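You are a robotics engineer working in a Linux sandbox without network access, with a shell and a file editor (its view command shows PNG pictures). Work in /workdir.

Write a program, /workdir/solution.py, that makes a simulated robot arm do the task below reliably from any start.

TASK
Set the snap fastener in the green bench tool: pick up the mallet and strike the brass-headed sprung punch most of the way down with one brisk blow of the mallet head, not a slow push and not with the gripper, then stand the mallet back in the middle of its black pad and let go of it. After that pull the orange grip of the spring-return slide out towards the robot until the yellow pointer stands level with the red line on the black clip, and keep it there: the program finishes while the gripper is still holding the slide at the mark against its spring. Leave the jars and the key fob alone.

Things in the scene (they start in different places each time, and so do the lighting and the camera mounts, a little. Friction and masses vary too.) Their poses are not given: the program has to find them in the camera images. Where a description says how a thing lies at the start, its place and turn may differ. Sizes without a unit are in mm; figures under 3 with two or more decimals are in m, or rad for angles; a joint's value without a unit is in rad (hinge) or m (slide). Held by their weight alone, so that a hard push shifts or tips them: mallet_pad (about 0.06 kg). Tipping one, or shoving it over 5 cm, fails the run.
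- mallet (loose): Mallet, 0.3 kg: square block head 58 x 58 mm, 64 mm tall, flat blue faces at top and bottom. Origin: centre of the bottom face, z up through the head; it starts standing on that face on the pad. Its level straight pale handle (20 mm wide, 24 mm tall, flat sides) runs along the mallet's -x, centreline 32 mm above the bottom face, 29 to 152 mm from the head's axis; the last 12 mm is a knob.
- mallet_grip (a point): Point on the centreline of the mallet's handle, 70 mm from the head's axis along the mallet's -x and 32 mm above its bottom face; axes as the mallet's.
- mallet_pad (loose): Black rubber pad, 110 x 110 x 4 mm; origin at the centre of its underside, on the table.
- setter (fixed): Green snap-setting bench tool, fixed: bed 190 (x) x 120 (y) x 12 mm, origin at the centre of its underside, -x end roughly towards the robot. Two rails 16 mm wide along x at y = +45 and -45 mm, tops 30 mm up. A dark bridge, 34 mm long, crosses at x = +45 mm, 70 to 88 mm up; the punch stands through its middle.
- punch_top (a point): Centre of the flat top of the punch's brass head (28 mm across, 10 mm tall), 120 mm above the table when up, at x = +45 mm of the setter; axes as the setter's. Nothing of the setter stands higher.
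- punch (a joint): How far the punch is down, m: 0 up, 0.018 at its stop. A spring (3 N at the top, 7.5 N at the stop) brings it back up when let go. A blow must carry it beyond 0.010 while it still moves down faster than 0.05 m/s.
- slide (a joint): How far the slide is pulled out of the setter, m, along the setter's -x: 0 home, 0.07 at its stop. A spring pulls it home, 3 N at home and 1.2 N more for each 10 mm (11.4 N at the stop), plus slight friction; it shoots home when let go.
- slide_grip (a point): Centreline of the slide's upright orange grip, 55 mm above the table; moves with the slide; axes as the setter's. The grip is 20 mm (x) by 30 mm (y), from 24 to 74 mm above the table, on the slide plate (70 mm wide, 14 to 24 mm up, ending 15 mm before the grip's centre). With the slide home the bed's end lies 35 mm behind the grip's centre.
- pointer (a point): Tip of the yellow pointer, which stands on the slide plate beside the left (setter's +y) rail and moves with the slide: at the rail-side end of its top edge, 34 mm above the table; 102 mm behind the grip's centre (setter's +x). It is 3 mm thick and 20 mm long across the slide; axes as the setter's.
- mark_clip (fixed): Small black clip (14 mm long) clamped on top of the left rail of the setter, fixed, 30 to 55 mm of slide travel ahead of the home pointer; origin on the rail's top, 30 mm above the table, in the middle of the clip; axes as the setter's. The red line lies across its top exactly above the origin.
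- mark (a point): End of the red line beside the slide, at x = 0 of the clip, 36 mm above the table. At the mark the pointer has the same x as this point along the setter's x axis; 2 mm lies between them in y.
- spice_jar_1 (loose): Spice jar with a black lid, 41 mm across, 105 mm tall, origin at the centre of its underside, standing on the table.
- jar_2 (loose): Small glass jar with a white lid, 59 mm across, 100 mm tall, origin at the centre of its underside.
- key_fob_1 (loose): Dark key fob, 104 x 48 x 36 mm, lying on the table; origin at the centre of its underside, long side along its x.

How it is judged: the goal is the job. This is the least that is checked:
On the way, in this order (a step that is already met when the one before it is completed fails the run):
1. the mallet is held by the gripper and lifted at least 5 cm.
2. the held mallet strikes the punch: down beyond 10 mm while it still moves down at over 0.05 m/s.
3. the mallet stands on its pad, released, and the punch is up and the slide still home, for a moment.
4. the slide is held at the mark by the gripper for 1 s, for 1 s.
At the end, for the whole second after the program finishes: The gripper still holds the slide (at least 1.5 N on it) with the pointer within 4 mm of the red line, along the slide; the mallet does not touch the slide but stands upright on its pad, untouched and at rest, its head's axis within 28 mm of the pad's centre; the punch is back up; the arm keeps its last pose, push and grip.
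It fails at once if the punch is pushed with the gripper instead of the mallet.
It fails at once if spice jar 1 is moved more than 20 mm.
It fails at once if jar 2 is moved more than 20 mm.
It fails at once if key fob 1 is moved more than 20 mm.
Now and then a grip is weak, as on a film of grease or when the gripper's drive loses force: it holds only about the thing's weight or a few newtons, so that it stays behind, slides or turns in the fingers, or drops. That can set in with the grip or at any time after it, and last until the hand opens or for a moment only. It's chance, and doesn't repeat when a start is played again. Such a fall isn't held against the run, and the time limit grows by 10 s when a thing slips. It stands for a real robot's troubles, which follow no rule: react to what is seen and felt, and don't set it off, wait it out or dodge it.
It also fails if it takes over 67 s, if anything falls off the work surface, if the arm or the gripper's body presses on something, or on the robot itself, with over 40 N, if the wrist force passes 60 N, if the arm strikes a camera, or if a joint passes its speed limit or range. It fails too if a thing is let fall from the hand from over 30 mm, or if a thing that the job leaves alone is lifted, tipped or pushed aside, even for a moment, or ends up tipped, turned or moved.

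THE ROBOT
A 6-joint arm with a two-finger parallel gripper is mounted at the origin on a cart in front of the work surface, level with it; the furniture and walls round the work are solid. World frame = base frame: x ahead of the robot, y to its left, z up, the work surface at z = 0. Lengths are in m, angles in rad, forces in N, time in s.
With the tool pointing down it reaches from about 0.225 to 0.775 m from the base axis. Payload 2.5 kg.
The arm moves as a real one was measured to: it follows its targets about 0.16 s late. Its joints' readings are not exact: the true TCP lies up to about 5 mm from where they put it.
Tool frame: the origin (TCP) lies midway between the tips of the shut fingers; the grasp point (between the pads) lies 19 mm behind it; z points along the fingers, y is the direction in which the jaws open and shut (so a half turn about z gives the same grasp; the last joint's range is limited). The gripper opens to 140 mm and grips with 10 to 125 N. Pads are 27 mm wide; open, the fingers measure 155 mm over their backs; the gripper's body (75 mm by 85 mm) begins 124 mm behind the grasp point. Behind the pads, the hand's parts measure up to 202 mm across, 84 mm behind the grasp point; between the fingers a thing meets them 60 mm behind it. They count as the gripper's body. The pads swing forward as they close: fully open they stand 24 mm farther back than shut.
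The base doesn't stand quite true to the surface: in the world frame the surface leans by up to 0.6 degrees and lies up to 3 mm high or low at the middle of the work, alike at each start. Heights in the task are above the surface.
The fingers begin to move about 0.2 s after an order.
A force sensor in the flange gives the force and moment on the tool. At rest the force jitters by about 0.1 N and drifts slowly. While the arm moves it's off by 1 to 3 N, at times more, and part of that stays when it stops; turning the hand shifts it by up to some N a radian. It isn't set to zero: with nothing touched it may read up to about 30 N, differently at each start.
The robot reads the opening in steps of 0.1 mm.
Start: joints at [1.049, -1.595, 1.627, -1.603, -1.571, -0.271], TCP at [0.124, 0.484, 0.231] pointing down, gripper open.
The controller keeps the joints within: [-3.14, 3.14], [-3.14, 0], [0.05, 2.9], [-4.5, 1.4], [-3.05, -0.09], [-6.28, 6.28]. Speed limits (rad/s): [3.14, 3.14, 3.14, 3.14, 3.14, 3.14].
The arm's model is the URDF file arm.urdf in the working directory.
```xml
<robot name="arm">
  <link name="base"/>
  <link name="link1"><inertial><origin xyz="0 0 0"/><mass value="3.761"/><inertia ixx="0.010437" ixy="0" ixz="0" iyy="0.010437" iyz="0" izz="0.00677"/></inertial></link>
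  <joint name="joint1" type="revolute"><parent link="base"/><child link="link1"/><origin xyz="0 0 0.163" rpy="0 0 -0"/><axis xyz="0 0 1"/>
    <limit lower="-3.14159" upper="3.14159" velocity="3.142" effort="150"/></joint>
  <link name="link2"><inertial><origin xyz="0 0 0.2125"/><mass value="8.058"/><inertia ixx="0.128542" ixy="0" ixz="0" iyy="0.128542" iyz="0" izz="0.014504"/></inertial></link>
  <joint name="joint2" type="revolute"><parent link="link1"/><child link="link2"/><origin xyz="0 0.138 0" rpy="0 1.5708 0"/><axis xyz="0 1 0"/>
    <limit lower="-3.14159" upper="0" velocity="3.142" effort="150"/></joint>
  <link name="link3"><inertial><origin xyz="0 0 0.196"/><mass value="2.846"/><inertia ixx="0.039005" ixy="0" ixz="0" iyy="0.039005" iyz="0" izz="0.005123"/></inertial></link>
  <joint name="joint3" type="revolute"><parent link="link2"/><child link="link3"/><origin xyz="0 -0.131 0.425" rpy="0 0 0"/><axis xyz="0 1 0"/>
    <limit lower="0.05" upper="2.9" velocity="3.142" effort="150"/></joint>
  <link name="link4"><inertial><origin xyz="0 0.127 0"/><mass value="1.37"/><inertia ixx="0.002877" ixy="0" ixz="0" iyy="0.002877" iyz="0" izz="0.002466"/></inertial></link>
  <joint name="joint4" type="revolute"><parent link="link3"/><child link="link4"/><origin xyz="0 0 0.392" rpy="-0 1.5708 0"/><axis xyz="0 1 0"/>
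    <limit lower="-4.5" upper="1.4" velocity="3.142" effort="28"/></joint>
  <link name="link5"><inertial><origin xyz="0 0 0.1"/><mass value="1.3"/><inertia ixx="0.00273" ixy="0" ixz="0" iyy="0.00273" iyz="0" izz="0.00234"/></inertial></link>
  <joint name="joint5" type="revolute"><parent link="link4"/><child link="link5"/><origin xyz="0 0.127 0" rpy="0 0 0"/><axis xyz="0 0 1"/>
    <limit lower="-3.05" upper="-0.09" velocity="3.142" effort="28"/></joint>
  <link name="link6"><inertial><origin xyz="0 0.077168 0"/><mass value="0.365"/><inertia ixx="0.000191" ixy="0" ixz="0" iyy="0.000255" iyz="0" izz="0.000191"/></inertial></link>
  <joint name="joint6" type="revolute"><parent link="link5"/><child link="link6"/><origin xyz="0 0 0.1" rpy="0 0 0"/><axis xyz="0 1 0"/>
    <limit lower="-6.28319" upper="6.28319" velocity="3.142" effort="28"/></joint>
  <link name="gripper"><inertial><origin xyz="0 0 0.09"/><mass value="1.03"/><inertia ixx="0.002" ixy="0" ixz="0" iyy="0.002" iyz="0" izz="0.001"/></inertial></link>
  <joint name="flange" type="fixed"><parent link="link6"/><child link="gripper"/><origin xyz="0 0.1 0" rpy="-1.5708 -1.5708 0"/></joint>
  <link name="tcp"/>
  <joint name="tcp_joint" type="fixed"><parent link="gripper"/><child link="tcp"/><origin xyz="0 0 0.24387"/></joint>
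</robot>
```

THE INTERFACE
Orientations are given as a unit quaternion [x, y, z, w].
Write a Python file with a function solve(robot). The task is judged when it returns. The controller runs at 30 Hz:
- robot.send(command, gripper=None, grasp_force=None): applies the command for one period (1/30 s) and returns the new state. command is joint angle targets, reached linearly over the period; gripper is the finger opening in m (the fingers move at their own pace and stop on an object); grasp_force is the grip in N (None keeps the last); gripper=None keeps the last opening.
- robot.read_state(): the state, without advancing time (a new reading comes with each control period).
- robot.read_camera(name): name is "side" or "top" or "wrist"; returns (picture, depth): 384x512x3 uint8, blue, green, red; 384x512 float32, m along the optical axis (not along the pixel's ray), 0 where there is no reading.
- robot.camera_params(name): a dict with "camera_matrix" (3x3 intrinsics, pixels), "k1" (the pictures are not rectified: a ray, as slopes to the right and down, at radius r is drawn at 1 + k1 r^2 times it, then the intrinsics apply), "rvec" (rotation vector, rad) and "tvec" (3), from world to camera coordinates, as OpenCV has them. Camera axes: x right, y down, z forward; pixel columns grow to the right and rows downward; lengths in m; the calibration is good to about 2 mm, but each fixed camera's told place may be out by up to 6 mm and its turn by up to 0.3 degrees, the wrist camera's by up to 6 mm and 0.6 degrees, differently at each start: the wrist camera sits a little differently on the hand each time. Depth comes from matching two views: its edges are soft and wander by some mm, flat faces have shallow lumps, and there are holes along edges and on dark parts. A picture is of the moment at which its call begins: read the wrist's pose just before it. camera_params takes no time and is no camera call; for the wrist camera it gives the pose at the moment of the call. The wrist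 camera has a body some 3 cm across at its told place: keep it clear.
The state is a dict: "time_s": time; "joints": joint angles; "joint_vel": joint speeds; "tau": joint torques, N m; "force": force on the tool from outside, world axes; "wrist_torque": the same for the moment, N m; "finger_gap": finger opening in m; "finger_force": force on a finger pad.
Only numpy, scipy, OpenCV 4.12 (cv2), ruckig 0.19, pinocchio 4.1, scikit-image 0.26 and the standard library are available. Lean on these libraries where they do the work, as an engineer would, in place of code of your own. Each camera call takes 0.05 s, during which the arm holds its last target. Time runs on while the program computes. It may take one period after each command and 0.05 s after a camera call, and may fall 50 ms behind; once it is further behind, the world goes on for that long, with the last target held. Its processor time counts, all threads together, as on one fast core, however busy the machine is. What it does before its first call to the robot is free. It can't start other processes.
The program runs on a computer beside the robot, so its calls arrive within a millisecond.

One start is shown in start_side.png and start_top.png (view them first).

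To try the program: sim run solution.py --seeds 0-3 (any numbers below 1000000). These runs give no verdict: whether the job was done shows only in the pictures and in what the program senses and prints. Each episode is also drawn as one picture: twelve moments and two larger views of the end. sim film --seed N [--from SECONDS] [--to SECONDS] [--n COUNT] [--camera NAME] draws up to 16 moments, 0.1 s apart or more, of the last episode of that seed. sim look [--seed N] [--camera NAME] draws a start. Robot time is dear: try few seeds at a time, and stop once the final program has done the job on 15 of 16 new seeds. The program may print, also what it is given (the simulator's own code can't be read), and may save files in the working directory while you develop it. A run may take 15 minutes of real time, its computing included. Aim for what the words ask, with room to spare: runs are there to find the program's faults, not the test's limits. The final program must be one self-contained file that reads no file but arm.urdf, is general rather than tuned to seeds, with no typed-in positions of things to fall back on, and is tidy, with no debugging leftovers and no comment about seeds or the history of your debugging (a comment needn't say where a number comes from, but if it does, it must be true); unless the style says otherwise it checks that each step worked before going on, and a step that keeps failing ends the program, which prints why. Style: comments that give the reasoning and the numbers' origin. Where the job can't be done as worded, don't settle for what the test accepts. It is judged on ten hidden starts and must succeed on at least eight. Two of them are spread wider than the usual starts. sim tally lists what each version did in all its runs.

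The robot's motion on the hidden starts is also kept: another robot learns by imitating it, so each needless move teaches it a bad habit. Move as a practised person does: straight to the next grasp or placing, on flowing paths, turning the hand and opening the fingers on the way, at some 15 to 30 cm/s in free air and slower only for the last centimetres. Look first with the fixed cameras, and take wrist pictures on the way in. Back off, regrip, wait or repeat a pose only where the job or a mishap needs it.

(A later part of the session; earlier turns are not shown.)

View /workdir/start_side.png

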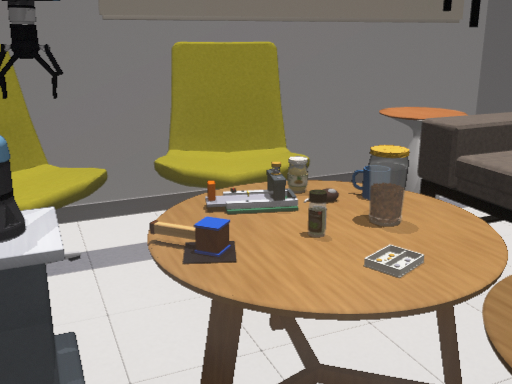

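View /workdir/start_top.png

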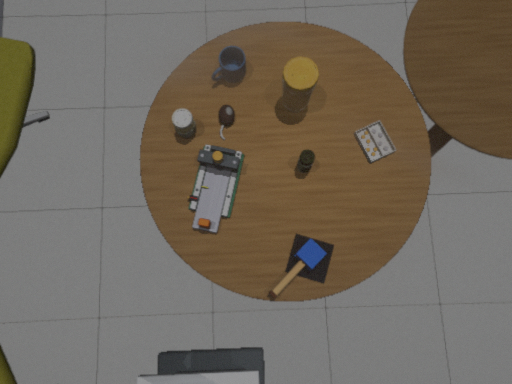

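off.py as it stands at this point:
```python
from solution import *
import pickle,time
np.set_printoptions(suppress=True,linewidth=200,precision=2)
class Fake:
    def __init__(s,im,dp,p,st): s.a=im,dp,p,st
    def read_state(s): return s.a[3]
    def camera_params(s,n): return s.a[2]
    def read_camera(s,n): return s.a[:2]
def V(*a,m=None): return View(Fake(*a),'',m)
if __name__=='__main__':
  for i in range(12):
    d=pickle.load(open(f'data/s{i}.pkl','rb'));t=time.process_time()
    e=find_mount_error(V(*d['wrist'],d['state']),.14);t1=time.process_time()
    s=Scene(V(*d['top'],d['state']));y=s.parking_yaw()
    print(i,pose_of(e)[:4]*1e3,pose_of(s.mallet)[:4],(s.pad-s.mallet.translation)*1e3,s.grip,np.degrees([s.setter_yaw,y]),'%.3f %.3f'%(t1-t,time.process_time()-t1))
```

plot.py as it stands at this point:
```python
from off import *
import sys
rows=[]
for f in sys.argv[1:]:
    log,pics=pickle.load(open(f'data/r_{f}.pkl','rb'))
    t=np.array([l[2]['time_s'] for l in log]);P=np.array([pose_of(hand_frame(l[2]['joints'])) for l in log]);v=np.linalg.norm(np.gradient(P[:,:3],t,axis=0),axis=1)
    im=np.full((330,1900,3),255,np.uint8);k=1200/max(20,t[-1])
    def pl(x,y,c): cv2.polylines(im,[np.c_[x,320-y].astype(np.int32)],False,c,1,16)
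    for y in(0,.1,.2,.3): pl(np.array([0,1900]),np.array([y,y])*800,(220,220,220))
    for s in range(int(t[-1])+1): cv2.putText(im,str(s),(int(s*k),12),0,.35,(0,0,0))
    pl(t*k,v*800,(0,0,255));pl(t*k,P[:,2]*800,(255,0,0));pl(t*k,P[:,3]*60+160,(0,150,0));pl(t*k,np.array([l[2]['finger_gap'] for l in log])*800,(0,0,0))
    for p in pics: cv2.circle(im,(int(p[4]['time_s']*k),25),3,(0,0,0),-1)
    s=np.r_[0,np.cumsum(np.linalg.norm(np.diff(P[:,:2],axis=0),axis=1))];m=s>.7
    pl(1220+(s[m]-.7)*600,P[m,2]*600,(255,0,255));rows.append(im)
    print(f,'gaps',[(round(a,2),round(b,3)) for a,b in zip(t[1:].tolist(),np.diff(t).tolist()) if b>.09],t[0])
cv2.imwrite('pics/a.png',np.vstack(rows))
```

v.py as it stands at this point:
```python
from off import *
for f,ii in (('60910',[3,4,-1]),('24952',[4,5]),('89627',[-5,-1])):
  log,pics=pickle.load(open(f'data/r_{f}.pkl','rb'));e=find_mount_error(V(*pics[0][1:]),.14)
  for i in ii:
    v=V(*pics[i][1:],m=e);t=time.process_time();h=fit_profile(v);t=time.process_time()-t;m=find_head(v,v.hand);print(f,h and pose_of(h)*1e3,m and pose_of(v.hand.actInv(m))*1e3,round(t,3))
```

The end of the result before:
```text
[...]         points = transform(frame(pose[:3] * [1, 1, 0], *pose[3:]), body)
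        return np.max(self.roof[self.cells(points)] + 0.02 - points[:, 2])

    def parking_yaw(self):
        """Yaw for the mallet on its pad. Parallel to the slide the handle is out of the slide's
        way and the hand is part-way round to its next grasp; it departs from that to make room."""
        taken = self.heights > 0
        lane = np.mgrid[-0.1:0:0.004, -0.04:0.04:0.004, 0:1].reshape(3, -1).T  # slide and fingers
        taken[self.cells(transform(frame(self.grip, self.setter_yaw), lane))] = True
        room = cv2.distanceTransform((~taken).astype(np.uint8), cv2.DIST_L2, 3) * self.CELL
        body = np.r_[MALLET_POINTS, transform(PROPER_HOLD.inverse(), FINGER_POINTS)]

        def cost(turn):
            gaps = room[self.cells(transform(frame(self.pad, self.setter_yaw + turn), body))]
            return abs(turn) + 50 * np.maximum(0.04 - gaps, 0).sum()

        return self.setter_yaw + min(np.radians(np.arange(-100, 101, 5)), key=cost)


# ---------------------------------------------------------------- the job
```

```bash
cd /workdir; sim run solution.py --seeds 100-107 | grep -v "printed:"
```

```text
seed 100: ran (17.5 s)
  peaks (forces smoothed over 0.04 s; joint_speed as a share of its limit): {'wrist_N': 7.25, 'joint_speed': 0.29}
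    struck the punch 15.7 mm deep, at 0.10 m/s beyond 10 mm
    holding the slide 0.2 mm from the mark
seed 101: ran (18.23 s)
  peaks (forces smoothed over 0.04 s; joint_speed as a share of its limit): {'wrist_N': 9.15, 'joint_speed': 0.26}
    struck the punch 15.7 mm deep, at 0.10 m/s beyond 10 mm
    holding the slide 0.9 mm from the mark
seed 102: ran (18.03 s)
  peaks (forces smoothed over 0.04 s; joint_speed as a share of its limit): {'wrist_N': 8.27, 'joint_speed': 0.28}
    struck the punch 15.6 mm deep, at 0.10 m/s beyond 10 mm
    holding the slide 0.3 mm from the mark
seed 103: ran (16.7 s)
  peaks (forces smoothed over 0.04 s; joint_speed as a share of its limit): {'wrist_N': 7.77, 'joint_speed': 0.35}
    struck the punch 15.6 mm deep, at 0.10 m/s beyond 10 mm
    holding the slide 0.3 mm from the mark
seed 104: ran (18.97 s)
  peaks (forces smoothed over 0.04 s; joint_speed as a share of its limit): {'wrist_N': 9.78, 'joint_speed': 0.27}
    struck the punch 15.7 mm deep, at 0.10 m/s beyond 10 mm
    holding the slide 0.4 mm from the mark
seed 105: ran (18.97 s)
  peaks (forces smoothed over 0.04 s; joint_speed as a share of its limit): {'wrist_N': 9.11, 'joint_speed': 0.25}
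    struck the punch 15.7 mm deep, at 0.10 m/s beyond 10 mm
    holding the slide 0.7 mm from the mark
seed 106: ran (16.8 s)
  peaks (forces smoothed over 0.04 s; joint_speed as a share of its limit): {'wrist_N': 7.11, 'joint_speed': 0.34}
    struck the punch 15.8 mm deep, at 0.10 m/s beyond 10 mm
    holding the slide 0.6 mm from the mark
seed 107: ran (17.33 s)
  peaks (forces smoothed over 0.04 s; joint_speed as a share of its limit): {'wrist_N': 8.55, 'joint_speed': 0.31}
    struck the punch 15.7 mm deep, at 0.10 m/s beyond 10 mm
    holding the slide 1.1 mm from the mark
seed 100 drawn, picture: /workdir/pics/film_58_100.png
seed 101 drawn, picture: /workdir/pics/film_58_101.png
seed 102 drawn, picture: /workdir/pics/film_58_102.png
seed 103 drawn, picture: /workdir/pics/film_58_103.png
seed 104 drawn, picture: /workdir/pics/film_58_104.png
seed 105 drawn, picture: /workdir/pics/film_58_105.png
seed 106 drawn, picture: /workdir/pics/film_58_106.png
seed 107 drawn, picture: /workdir/pics/film_58_107.png
8 run
```

```bash
cd /workdir; sim run solution.py --seeds 108-115 | grep -v -E "printed:|drawn"; python3 - <<'E'
import cv2,glob,numpy as np
t=[]
for s in range(100,116):
    im=cv2.imread(glob.glob(f'pics/film_*_{s}.png')[-1]) if glob.glob(f'pics/film_*_{s}.png') else np.zeros((1125,1200,3),np.uint8)
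    t.append(cv2.putText(np.hstack([cv2.resize(im[800:960,380:500],(240,320)),cv2.resize(im[690:1060,750:1130],(328,320))]),str(s),(5,22),0,.7,(0,255,0),2))
t+=[t[0]*0]*2
cv2.imwrite('pics/a.png',np.vstack([np.hstack(t[i:i+3]) for i in range(0,18,3)]))
E
sim film --seed 100 --from 6.6 --to 8.1 --n 16 --camera side; sim tally
```

View /workdir/pics/a.png

```text
seed 108: ran (18.5 s)
  peaks (forces smoothed over 0.04 s; joint_speed as a share of its limit): {'wrist_N': 9.47, 'joint_speed': 0.29}
    struck the punch 15.7 mm deep, at 0.10 m/s beyond 10 mm
    holding the slide 0.6 mm from the mark
seed 109: ran (17.53 s)
  peaks (forces smoothed over 0.04 s; joint_speed as a share of its limit): {'wrist_N': 8.57, 'joint_speed': 0.3}
    struck the punch 15.7 mm deep, at 0.10 m/s beyond 10 mm
    holding the slide 0.2 mm from the mark
seed 110: ran (18.87 s)
  peaks (forces smoothed over 0.04 s; joint_speed as a share of its limit): {'wrist_N': 9.37, 'joint_speed': 0.29}
    struck the punch 15.7 mm deep, at 0.10 m/s beyond 10 mm
    holding the slide 1.1 mm from the mark
seed 111: ran (16.87 s)
  peaks (forces smoothed over 0.04 s; joint_speed as a share of its limit): {'wrist_N': 7.93, 'joint_speed': 0.34}
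    struck the punch 15.6 mm deep, at 0.10 m/s beyond 10 mm
    holding the slide 0.3 mm from the mark
seed 112: ran (17.97 s)
  peaks (forces smoothed over 0.04 s; joint_speed as a share of its limit): {'wrist_N': 11.02, 'joint_speed': 0.29}
    struck the punch 15.7 mm deep, at 0.10 m/s beyond 10 mm
    holding the slide 0.8 mm from the mark
seed 113: ran (21.63 s)
  peaks (forces smoothed over 0.04 s; joint_speed as a share of its limit): {'wrist_N': 8.79, 'joint_speed': 0.41}
    at 5.5 s the grip gave way
    at 7.8 s the grip gave way
    struck the punch 15.7 mm deep, at 0.10 m/s beyond 10 mm
    holding the slide 0.6 mm from the mark
seed 114: ran (16.93 s)
  peaks (forces smoothed over 0.04 s; joint_speed as a share of its limit): {'wrist_N': 8.21, 'joint_speed': 0.37}
    struck the punch 15.6 mm deep, at 0.10 m/s beyond 10 mm
    holding the slide 0.7 mm from the mark
seed 115: ran (18.3 s)
  peaks (forces smoothed over 0.04 s; joint_speed as a share of its limit): {'wrist_N': 10.87, 'joint_speed': 0.29}
    struck the punch 15.6 mm deep, at 0.10 m/s beyond 10 mm
    holding the slide 0.3 mm from the mark
8 run
picture: /workdir/pics/part_0_100.png
version 1, cap.py: 12 runs, on seeds 0-11; peak wrist force 0 N, highest fall 0 mm, largest shift of a thing to be left alone 0 mm
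version 2, ex1.py: 2 runs, on seeds 3-4; peak wrist force 33 N, highest fall 0 mm, largest shift of a thing to be left alone 0 mm
version 3, dev.py: 4 runs, on seeds 8-11; peak wrist force 10 N, highest fall 0 mm, largest shift of a thing to be left alone 0 mm
version 4, dev.py: 10 runs, on seeds 12-21; peak wrist force 12 N, highest fall 0 mm, largest shift of a thing to be left alone 0 mm
version 5, dev.py: 8 runs, on seeds 22-29; peak wrist force 12 N, highest fall 0 mm, largest shift of a thing to be left alone 0 mm
version 6, devf.py: 6 runs, on seeds 22-27; peak wrist force 68 N, highest fall 115 mm, largest shift of a thing to be left alone 0 mm
version 7, devf.py: 4 runs, on seeds 23-26; peak wrist force 10 N, highest fall 116 mm, largest shift of a thing to be left alone 0 mm
version 8, devf.py: 2 runs, on seeds 24,26; peak wrist force 8 N, highest fall 116 mm, largest shift of a thing to be left alone 0 mm
version 9, devf.py: 2 runs, on seeds 24,26; peak wrist force 8 N, highest fall 116 mm, largest shift of a thing to be left alone 0 mm
version 10, solution.py as it stands: 16 runs, on seeds 100-115; peak wrist force 11 N, highest fall 0 mm, largest shift of a thing to be left alone 0 mm
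```

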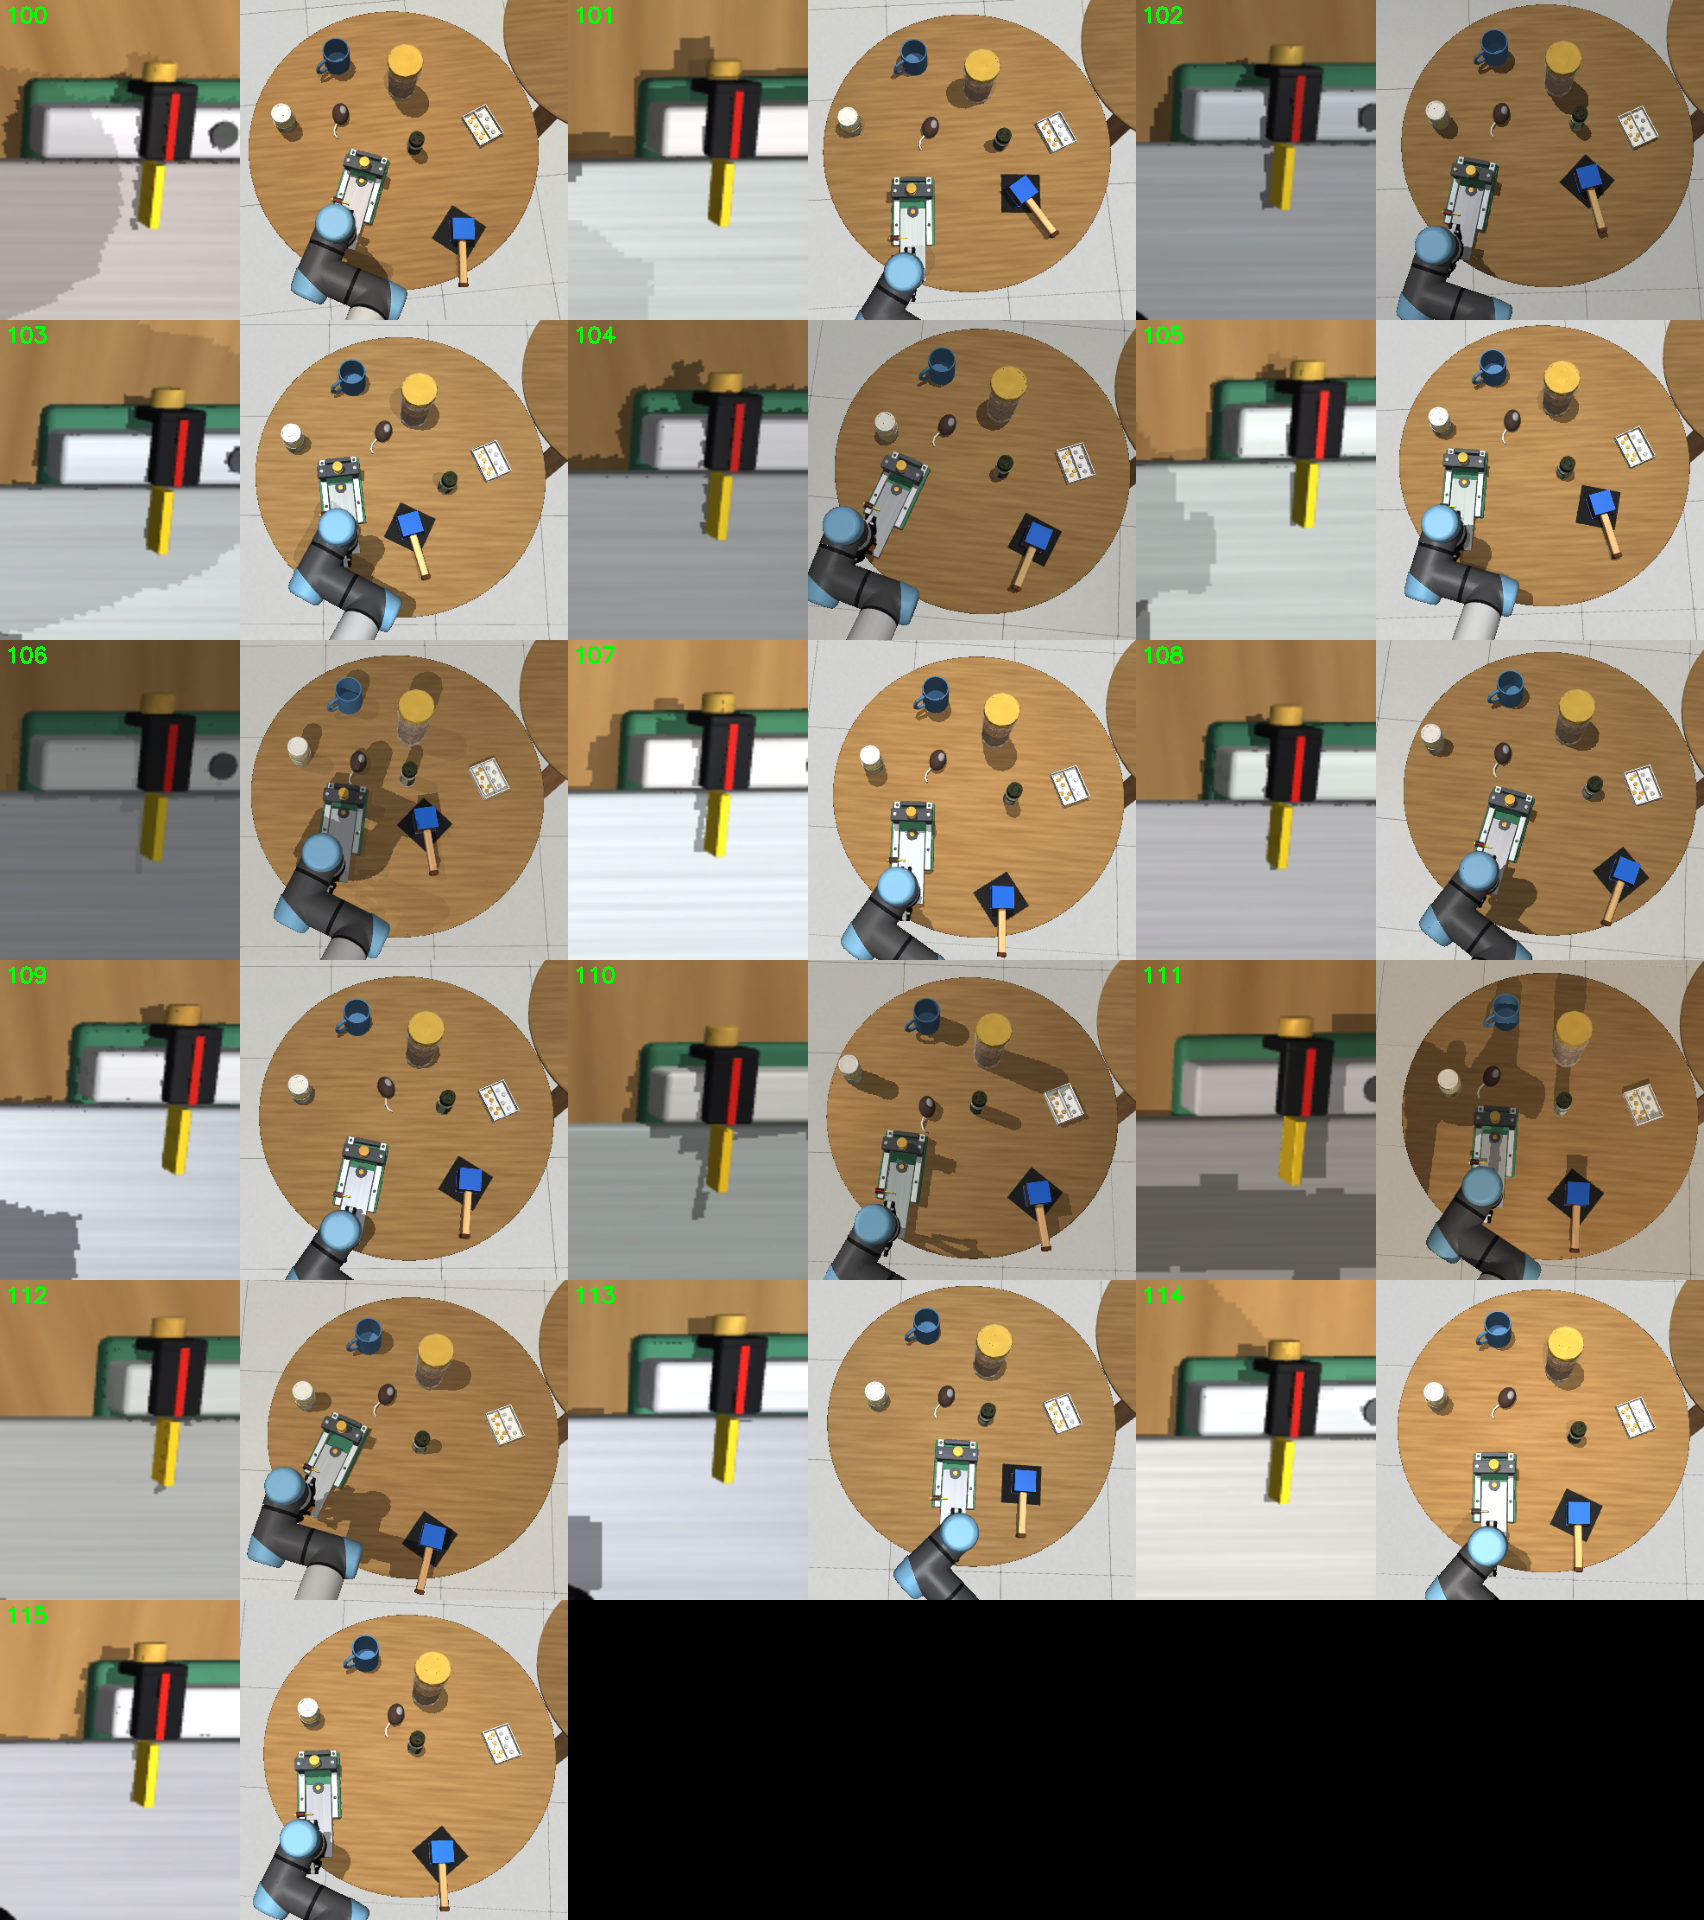

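```bash
cd /workdir; cat > v.py <<'E'
from off import *
ims=[]
for f in '59111 64361 95349 35043 55905 15871 96644 58473 69926 73964 20799 70594'.split():
    log,pics=pickle.load(open(f'data/r_{f}.pkl','rb'));e=find_mount_error(V(*pics[0][1:]),.14);v=V(*pics[-1][1:],m=e)
    p=pose_of(v.hand);sl=frame([*p[:2],table_height(v,p)],p[3]-np.pi/2)
    xs=np.arange(.085,.12,.0001)
    def span(h,ys,t):
        b,g,r=cv2.split(v.plan(sl*frame(h*UP,0.),xs,ys).astype(np.float32));s=(t(b,g,r)/(np.maximum(r,g)+20)).mean(1);s-=np.median(s);k=xs[s>.5*s.max()];return np.array([k[0],k[-1]])*1e3
    Y=lambda b,g,r:np.minimum(g,r)-b
    top=span(.034,np.arange(.022,.03,.001),Y);bot=span(.024,np.arange(.022,.03,.001),Y);red=span(.036,np.arange(.041,.049,.001),lambda b,g,r:r-g)
    P,px=v.cloud();L=transform(sl.inverse(),P);c=v.picture[px[:,1],px[:,0]].astype(int)
    k=(abs(L[:,0]-.102)<.01)&(abs(L[:,1]-.046)<.006)&(c[:,2]>2*c[:,1])
    print(f,'pointer by top edge %.1f, by foot %.1f | red %.1f (z by depth %.1f) | program %.1f %.1f'%(top[1]-1.5,bot[0]+1.5,red.mean(),np.median(L[k,2])*1e3,find_pointer(v,sl)*1e3,find_mark(v,sl*frame([.04,0,0],0.))*1e3+40))
    u=v.project(sl.act(np.array([.102,.036,.035]))).astype(int);ims.append(cv2.resize(v.picture[u[1]-40:u[1]+40,u[0]-25:u[0]+25],None,fx=6,fy=6,interpolation=cv2.INTER_CUBIC))
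cv2.imwrite('pics/b.png',np.vstack([np.hstack(ims[:6]),np.hstack(ims[6:])]))
E
python3 v.py
```

View /workdir/pics/b.png

View /workdir/pics/part_0_100.png

```text
59111 pointer by top edge 100.8, by foot 102.8 | red 101.7 (z by depth 36.4) | program 102.2 101.7
64361 pointer by top edge 101.1, by foot 105.1 | red 102.7 (z by depth 36.2) | program 103.2 102.7
95349 pointer by top edge 100.4, by foot 101.8 | red 100.8 (z by depth 35.3) | program 101.3 100.7
35043 pointer by top edge 101.2, by foot 102.8 | red 102.1 (z by depth 36.5) | program 102.4 102.0
55905 pointer by top edge 102.4, by foot 104.0 | red 103.5 (z by depth 36.9) | program 103.9 103.5
15871 pointer by top edge 100.6, by foot 103.8 | red 101.7 (z by depth 35.0) | program 102.2 101.6
96644 pointer by top edge 101.2, by foot 102.6 | red 102.0 (z by depth 36.2) | program 102.4 101.9
58473 pointer by top edge 101.8, by foot 103.4 | red 102.7 (z by depth 36.0) | program 103.0 102.7
69926 pointer by top edge 100.7, by foot 102.2 | red 101.1 (z by depth 35.1) | program 101.7 101.0
73964 pointer by top edge 101.3, by foot 102.9 | red 102.0 (z by depth 36.6) | program 102.4 101.9
20799 pointer by top edge 101.8, by foot 103.3 | red 102.5 (z by depth 36.6) | program 102.8 102.4
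70594 pointer by top edge 101.1, by foot 102.8 | red 101.5 (z by depth 35.9) | program 102.2 101.6
```

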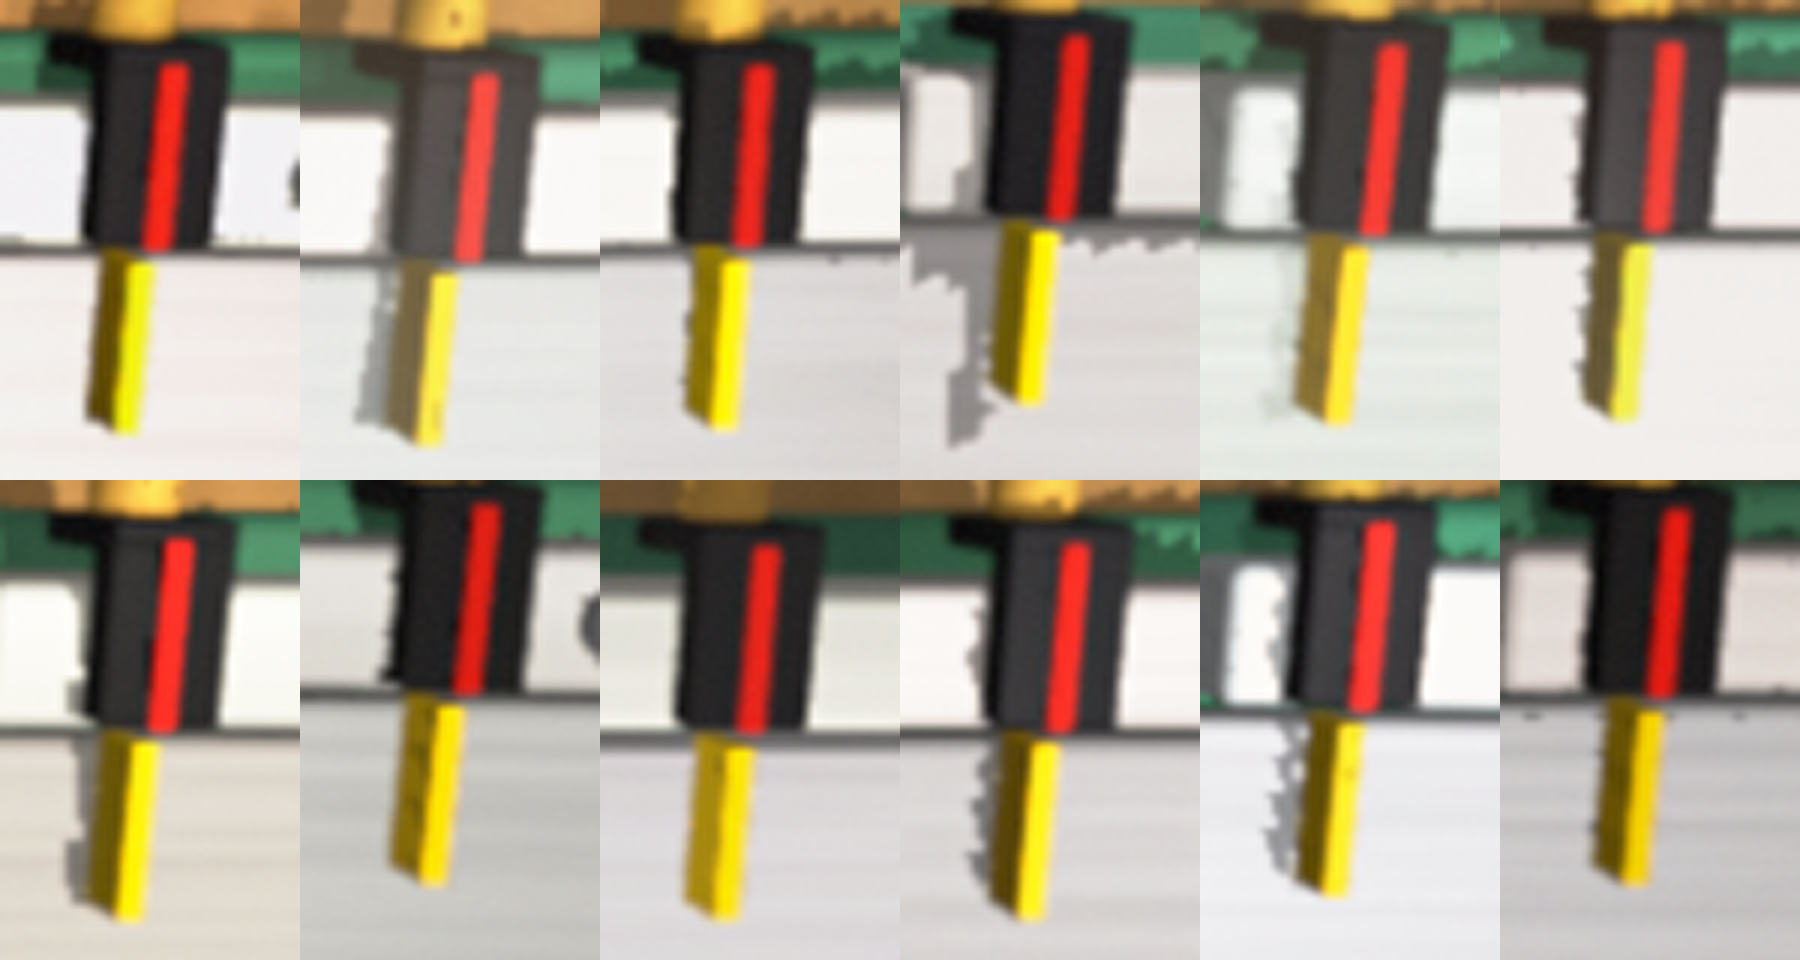

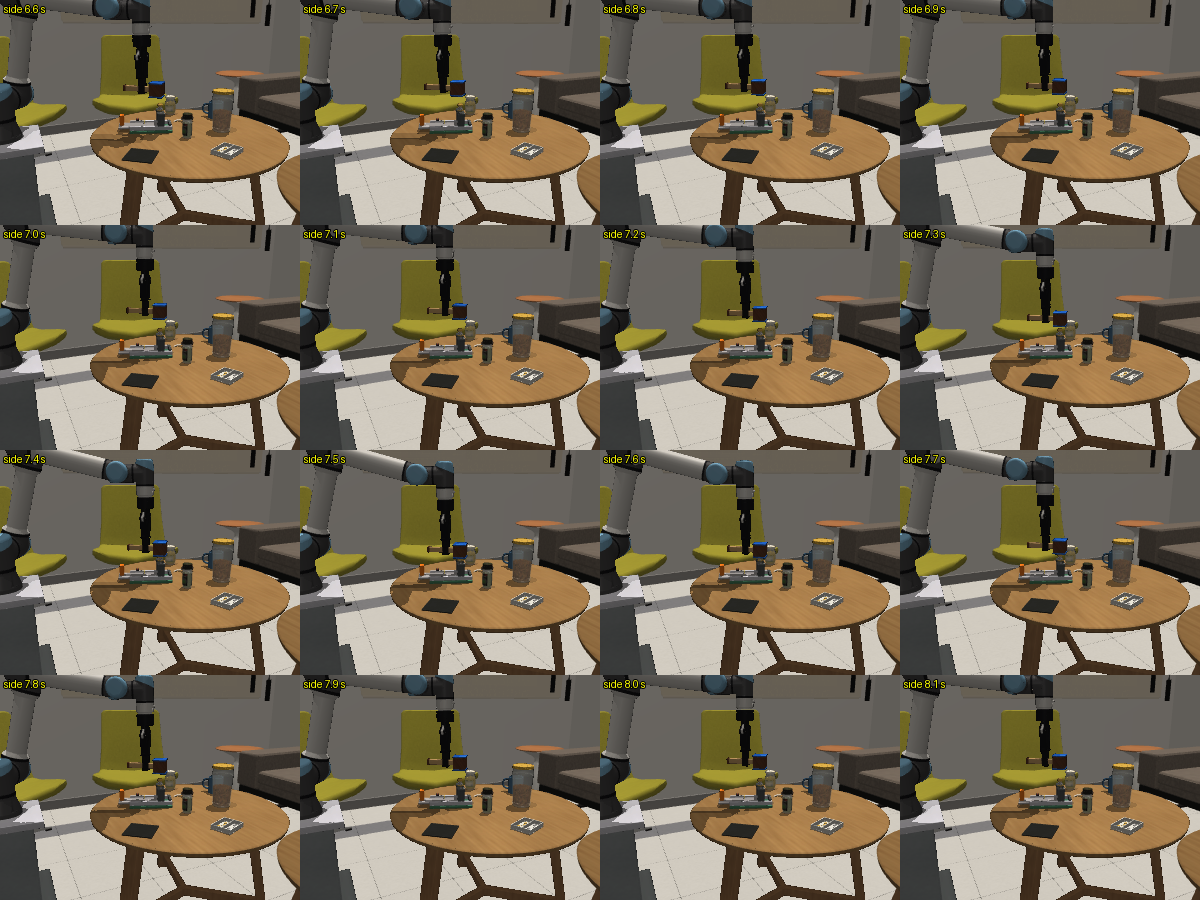

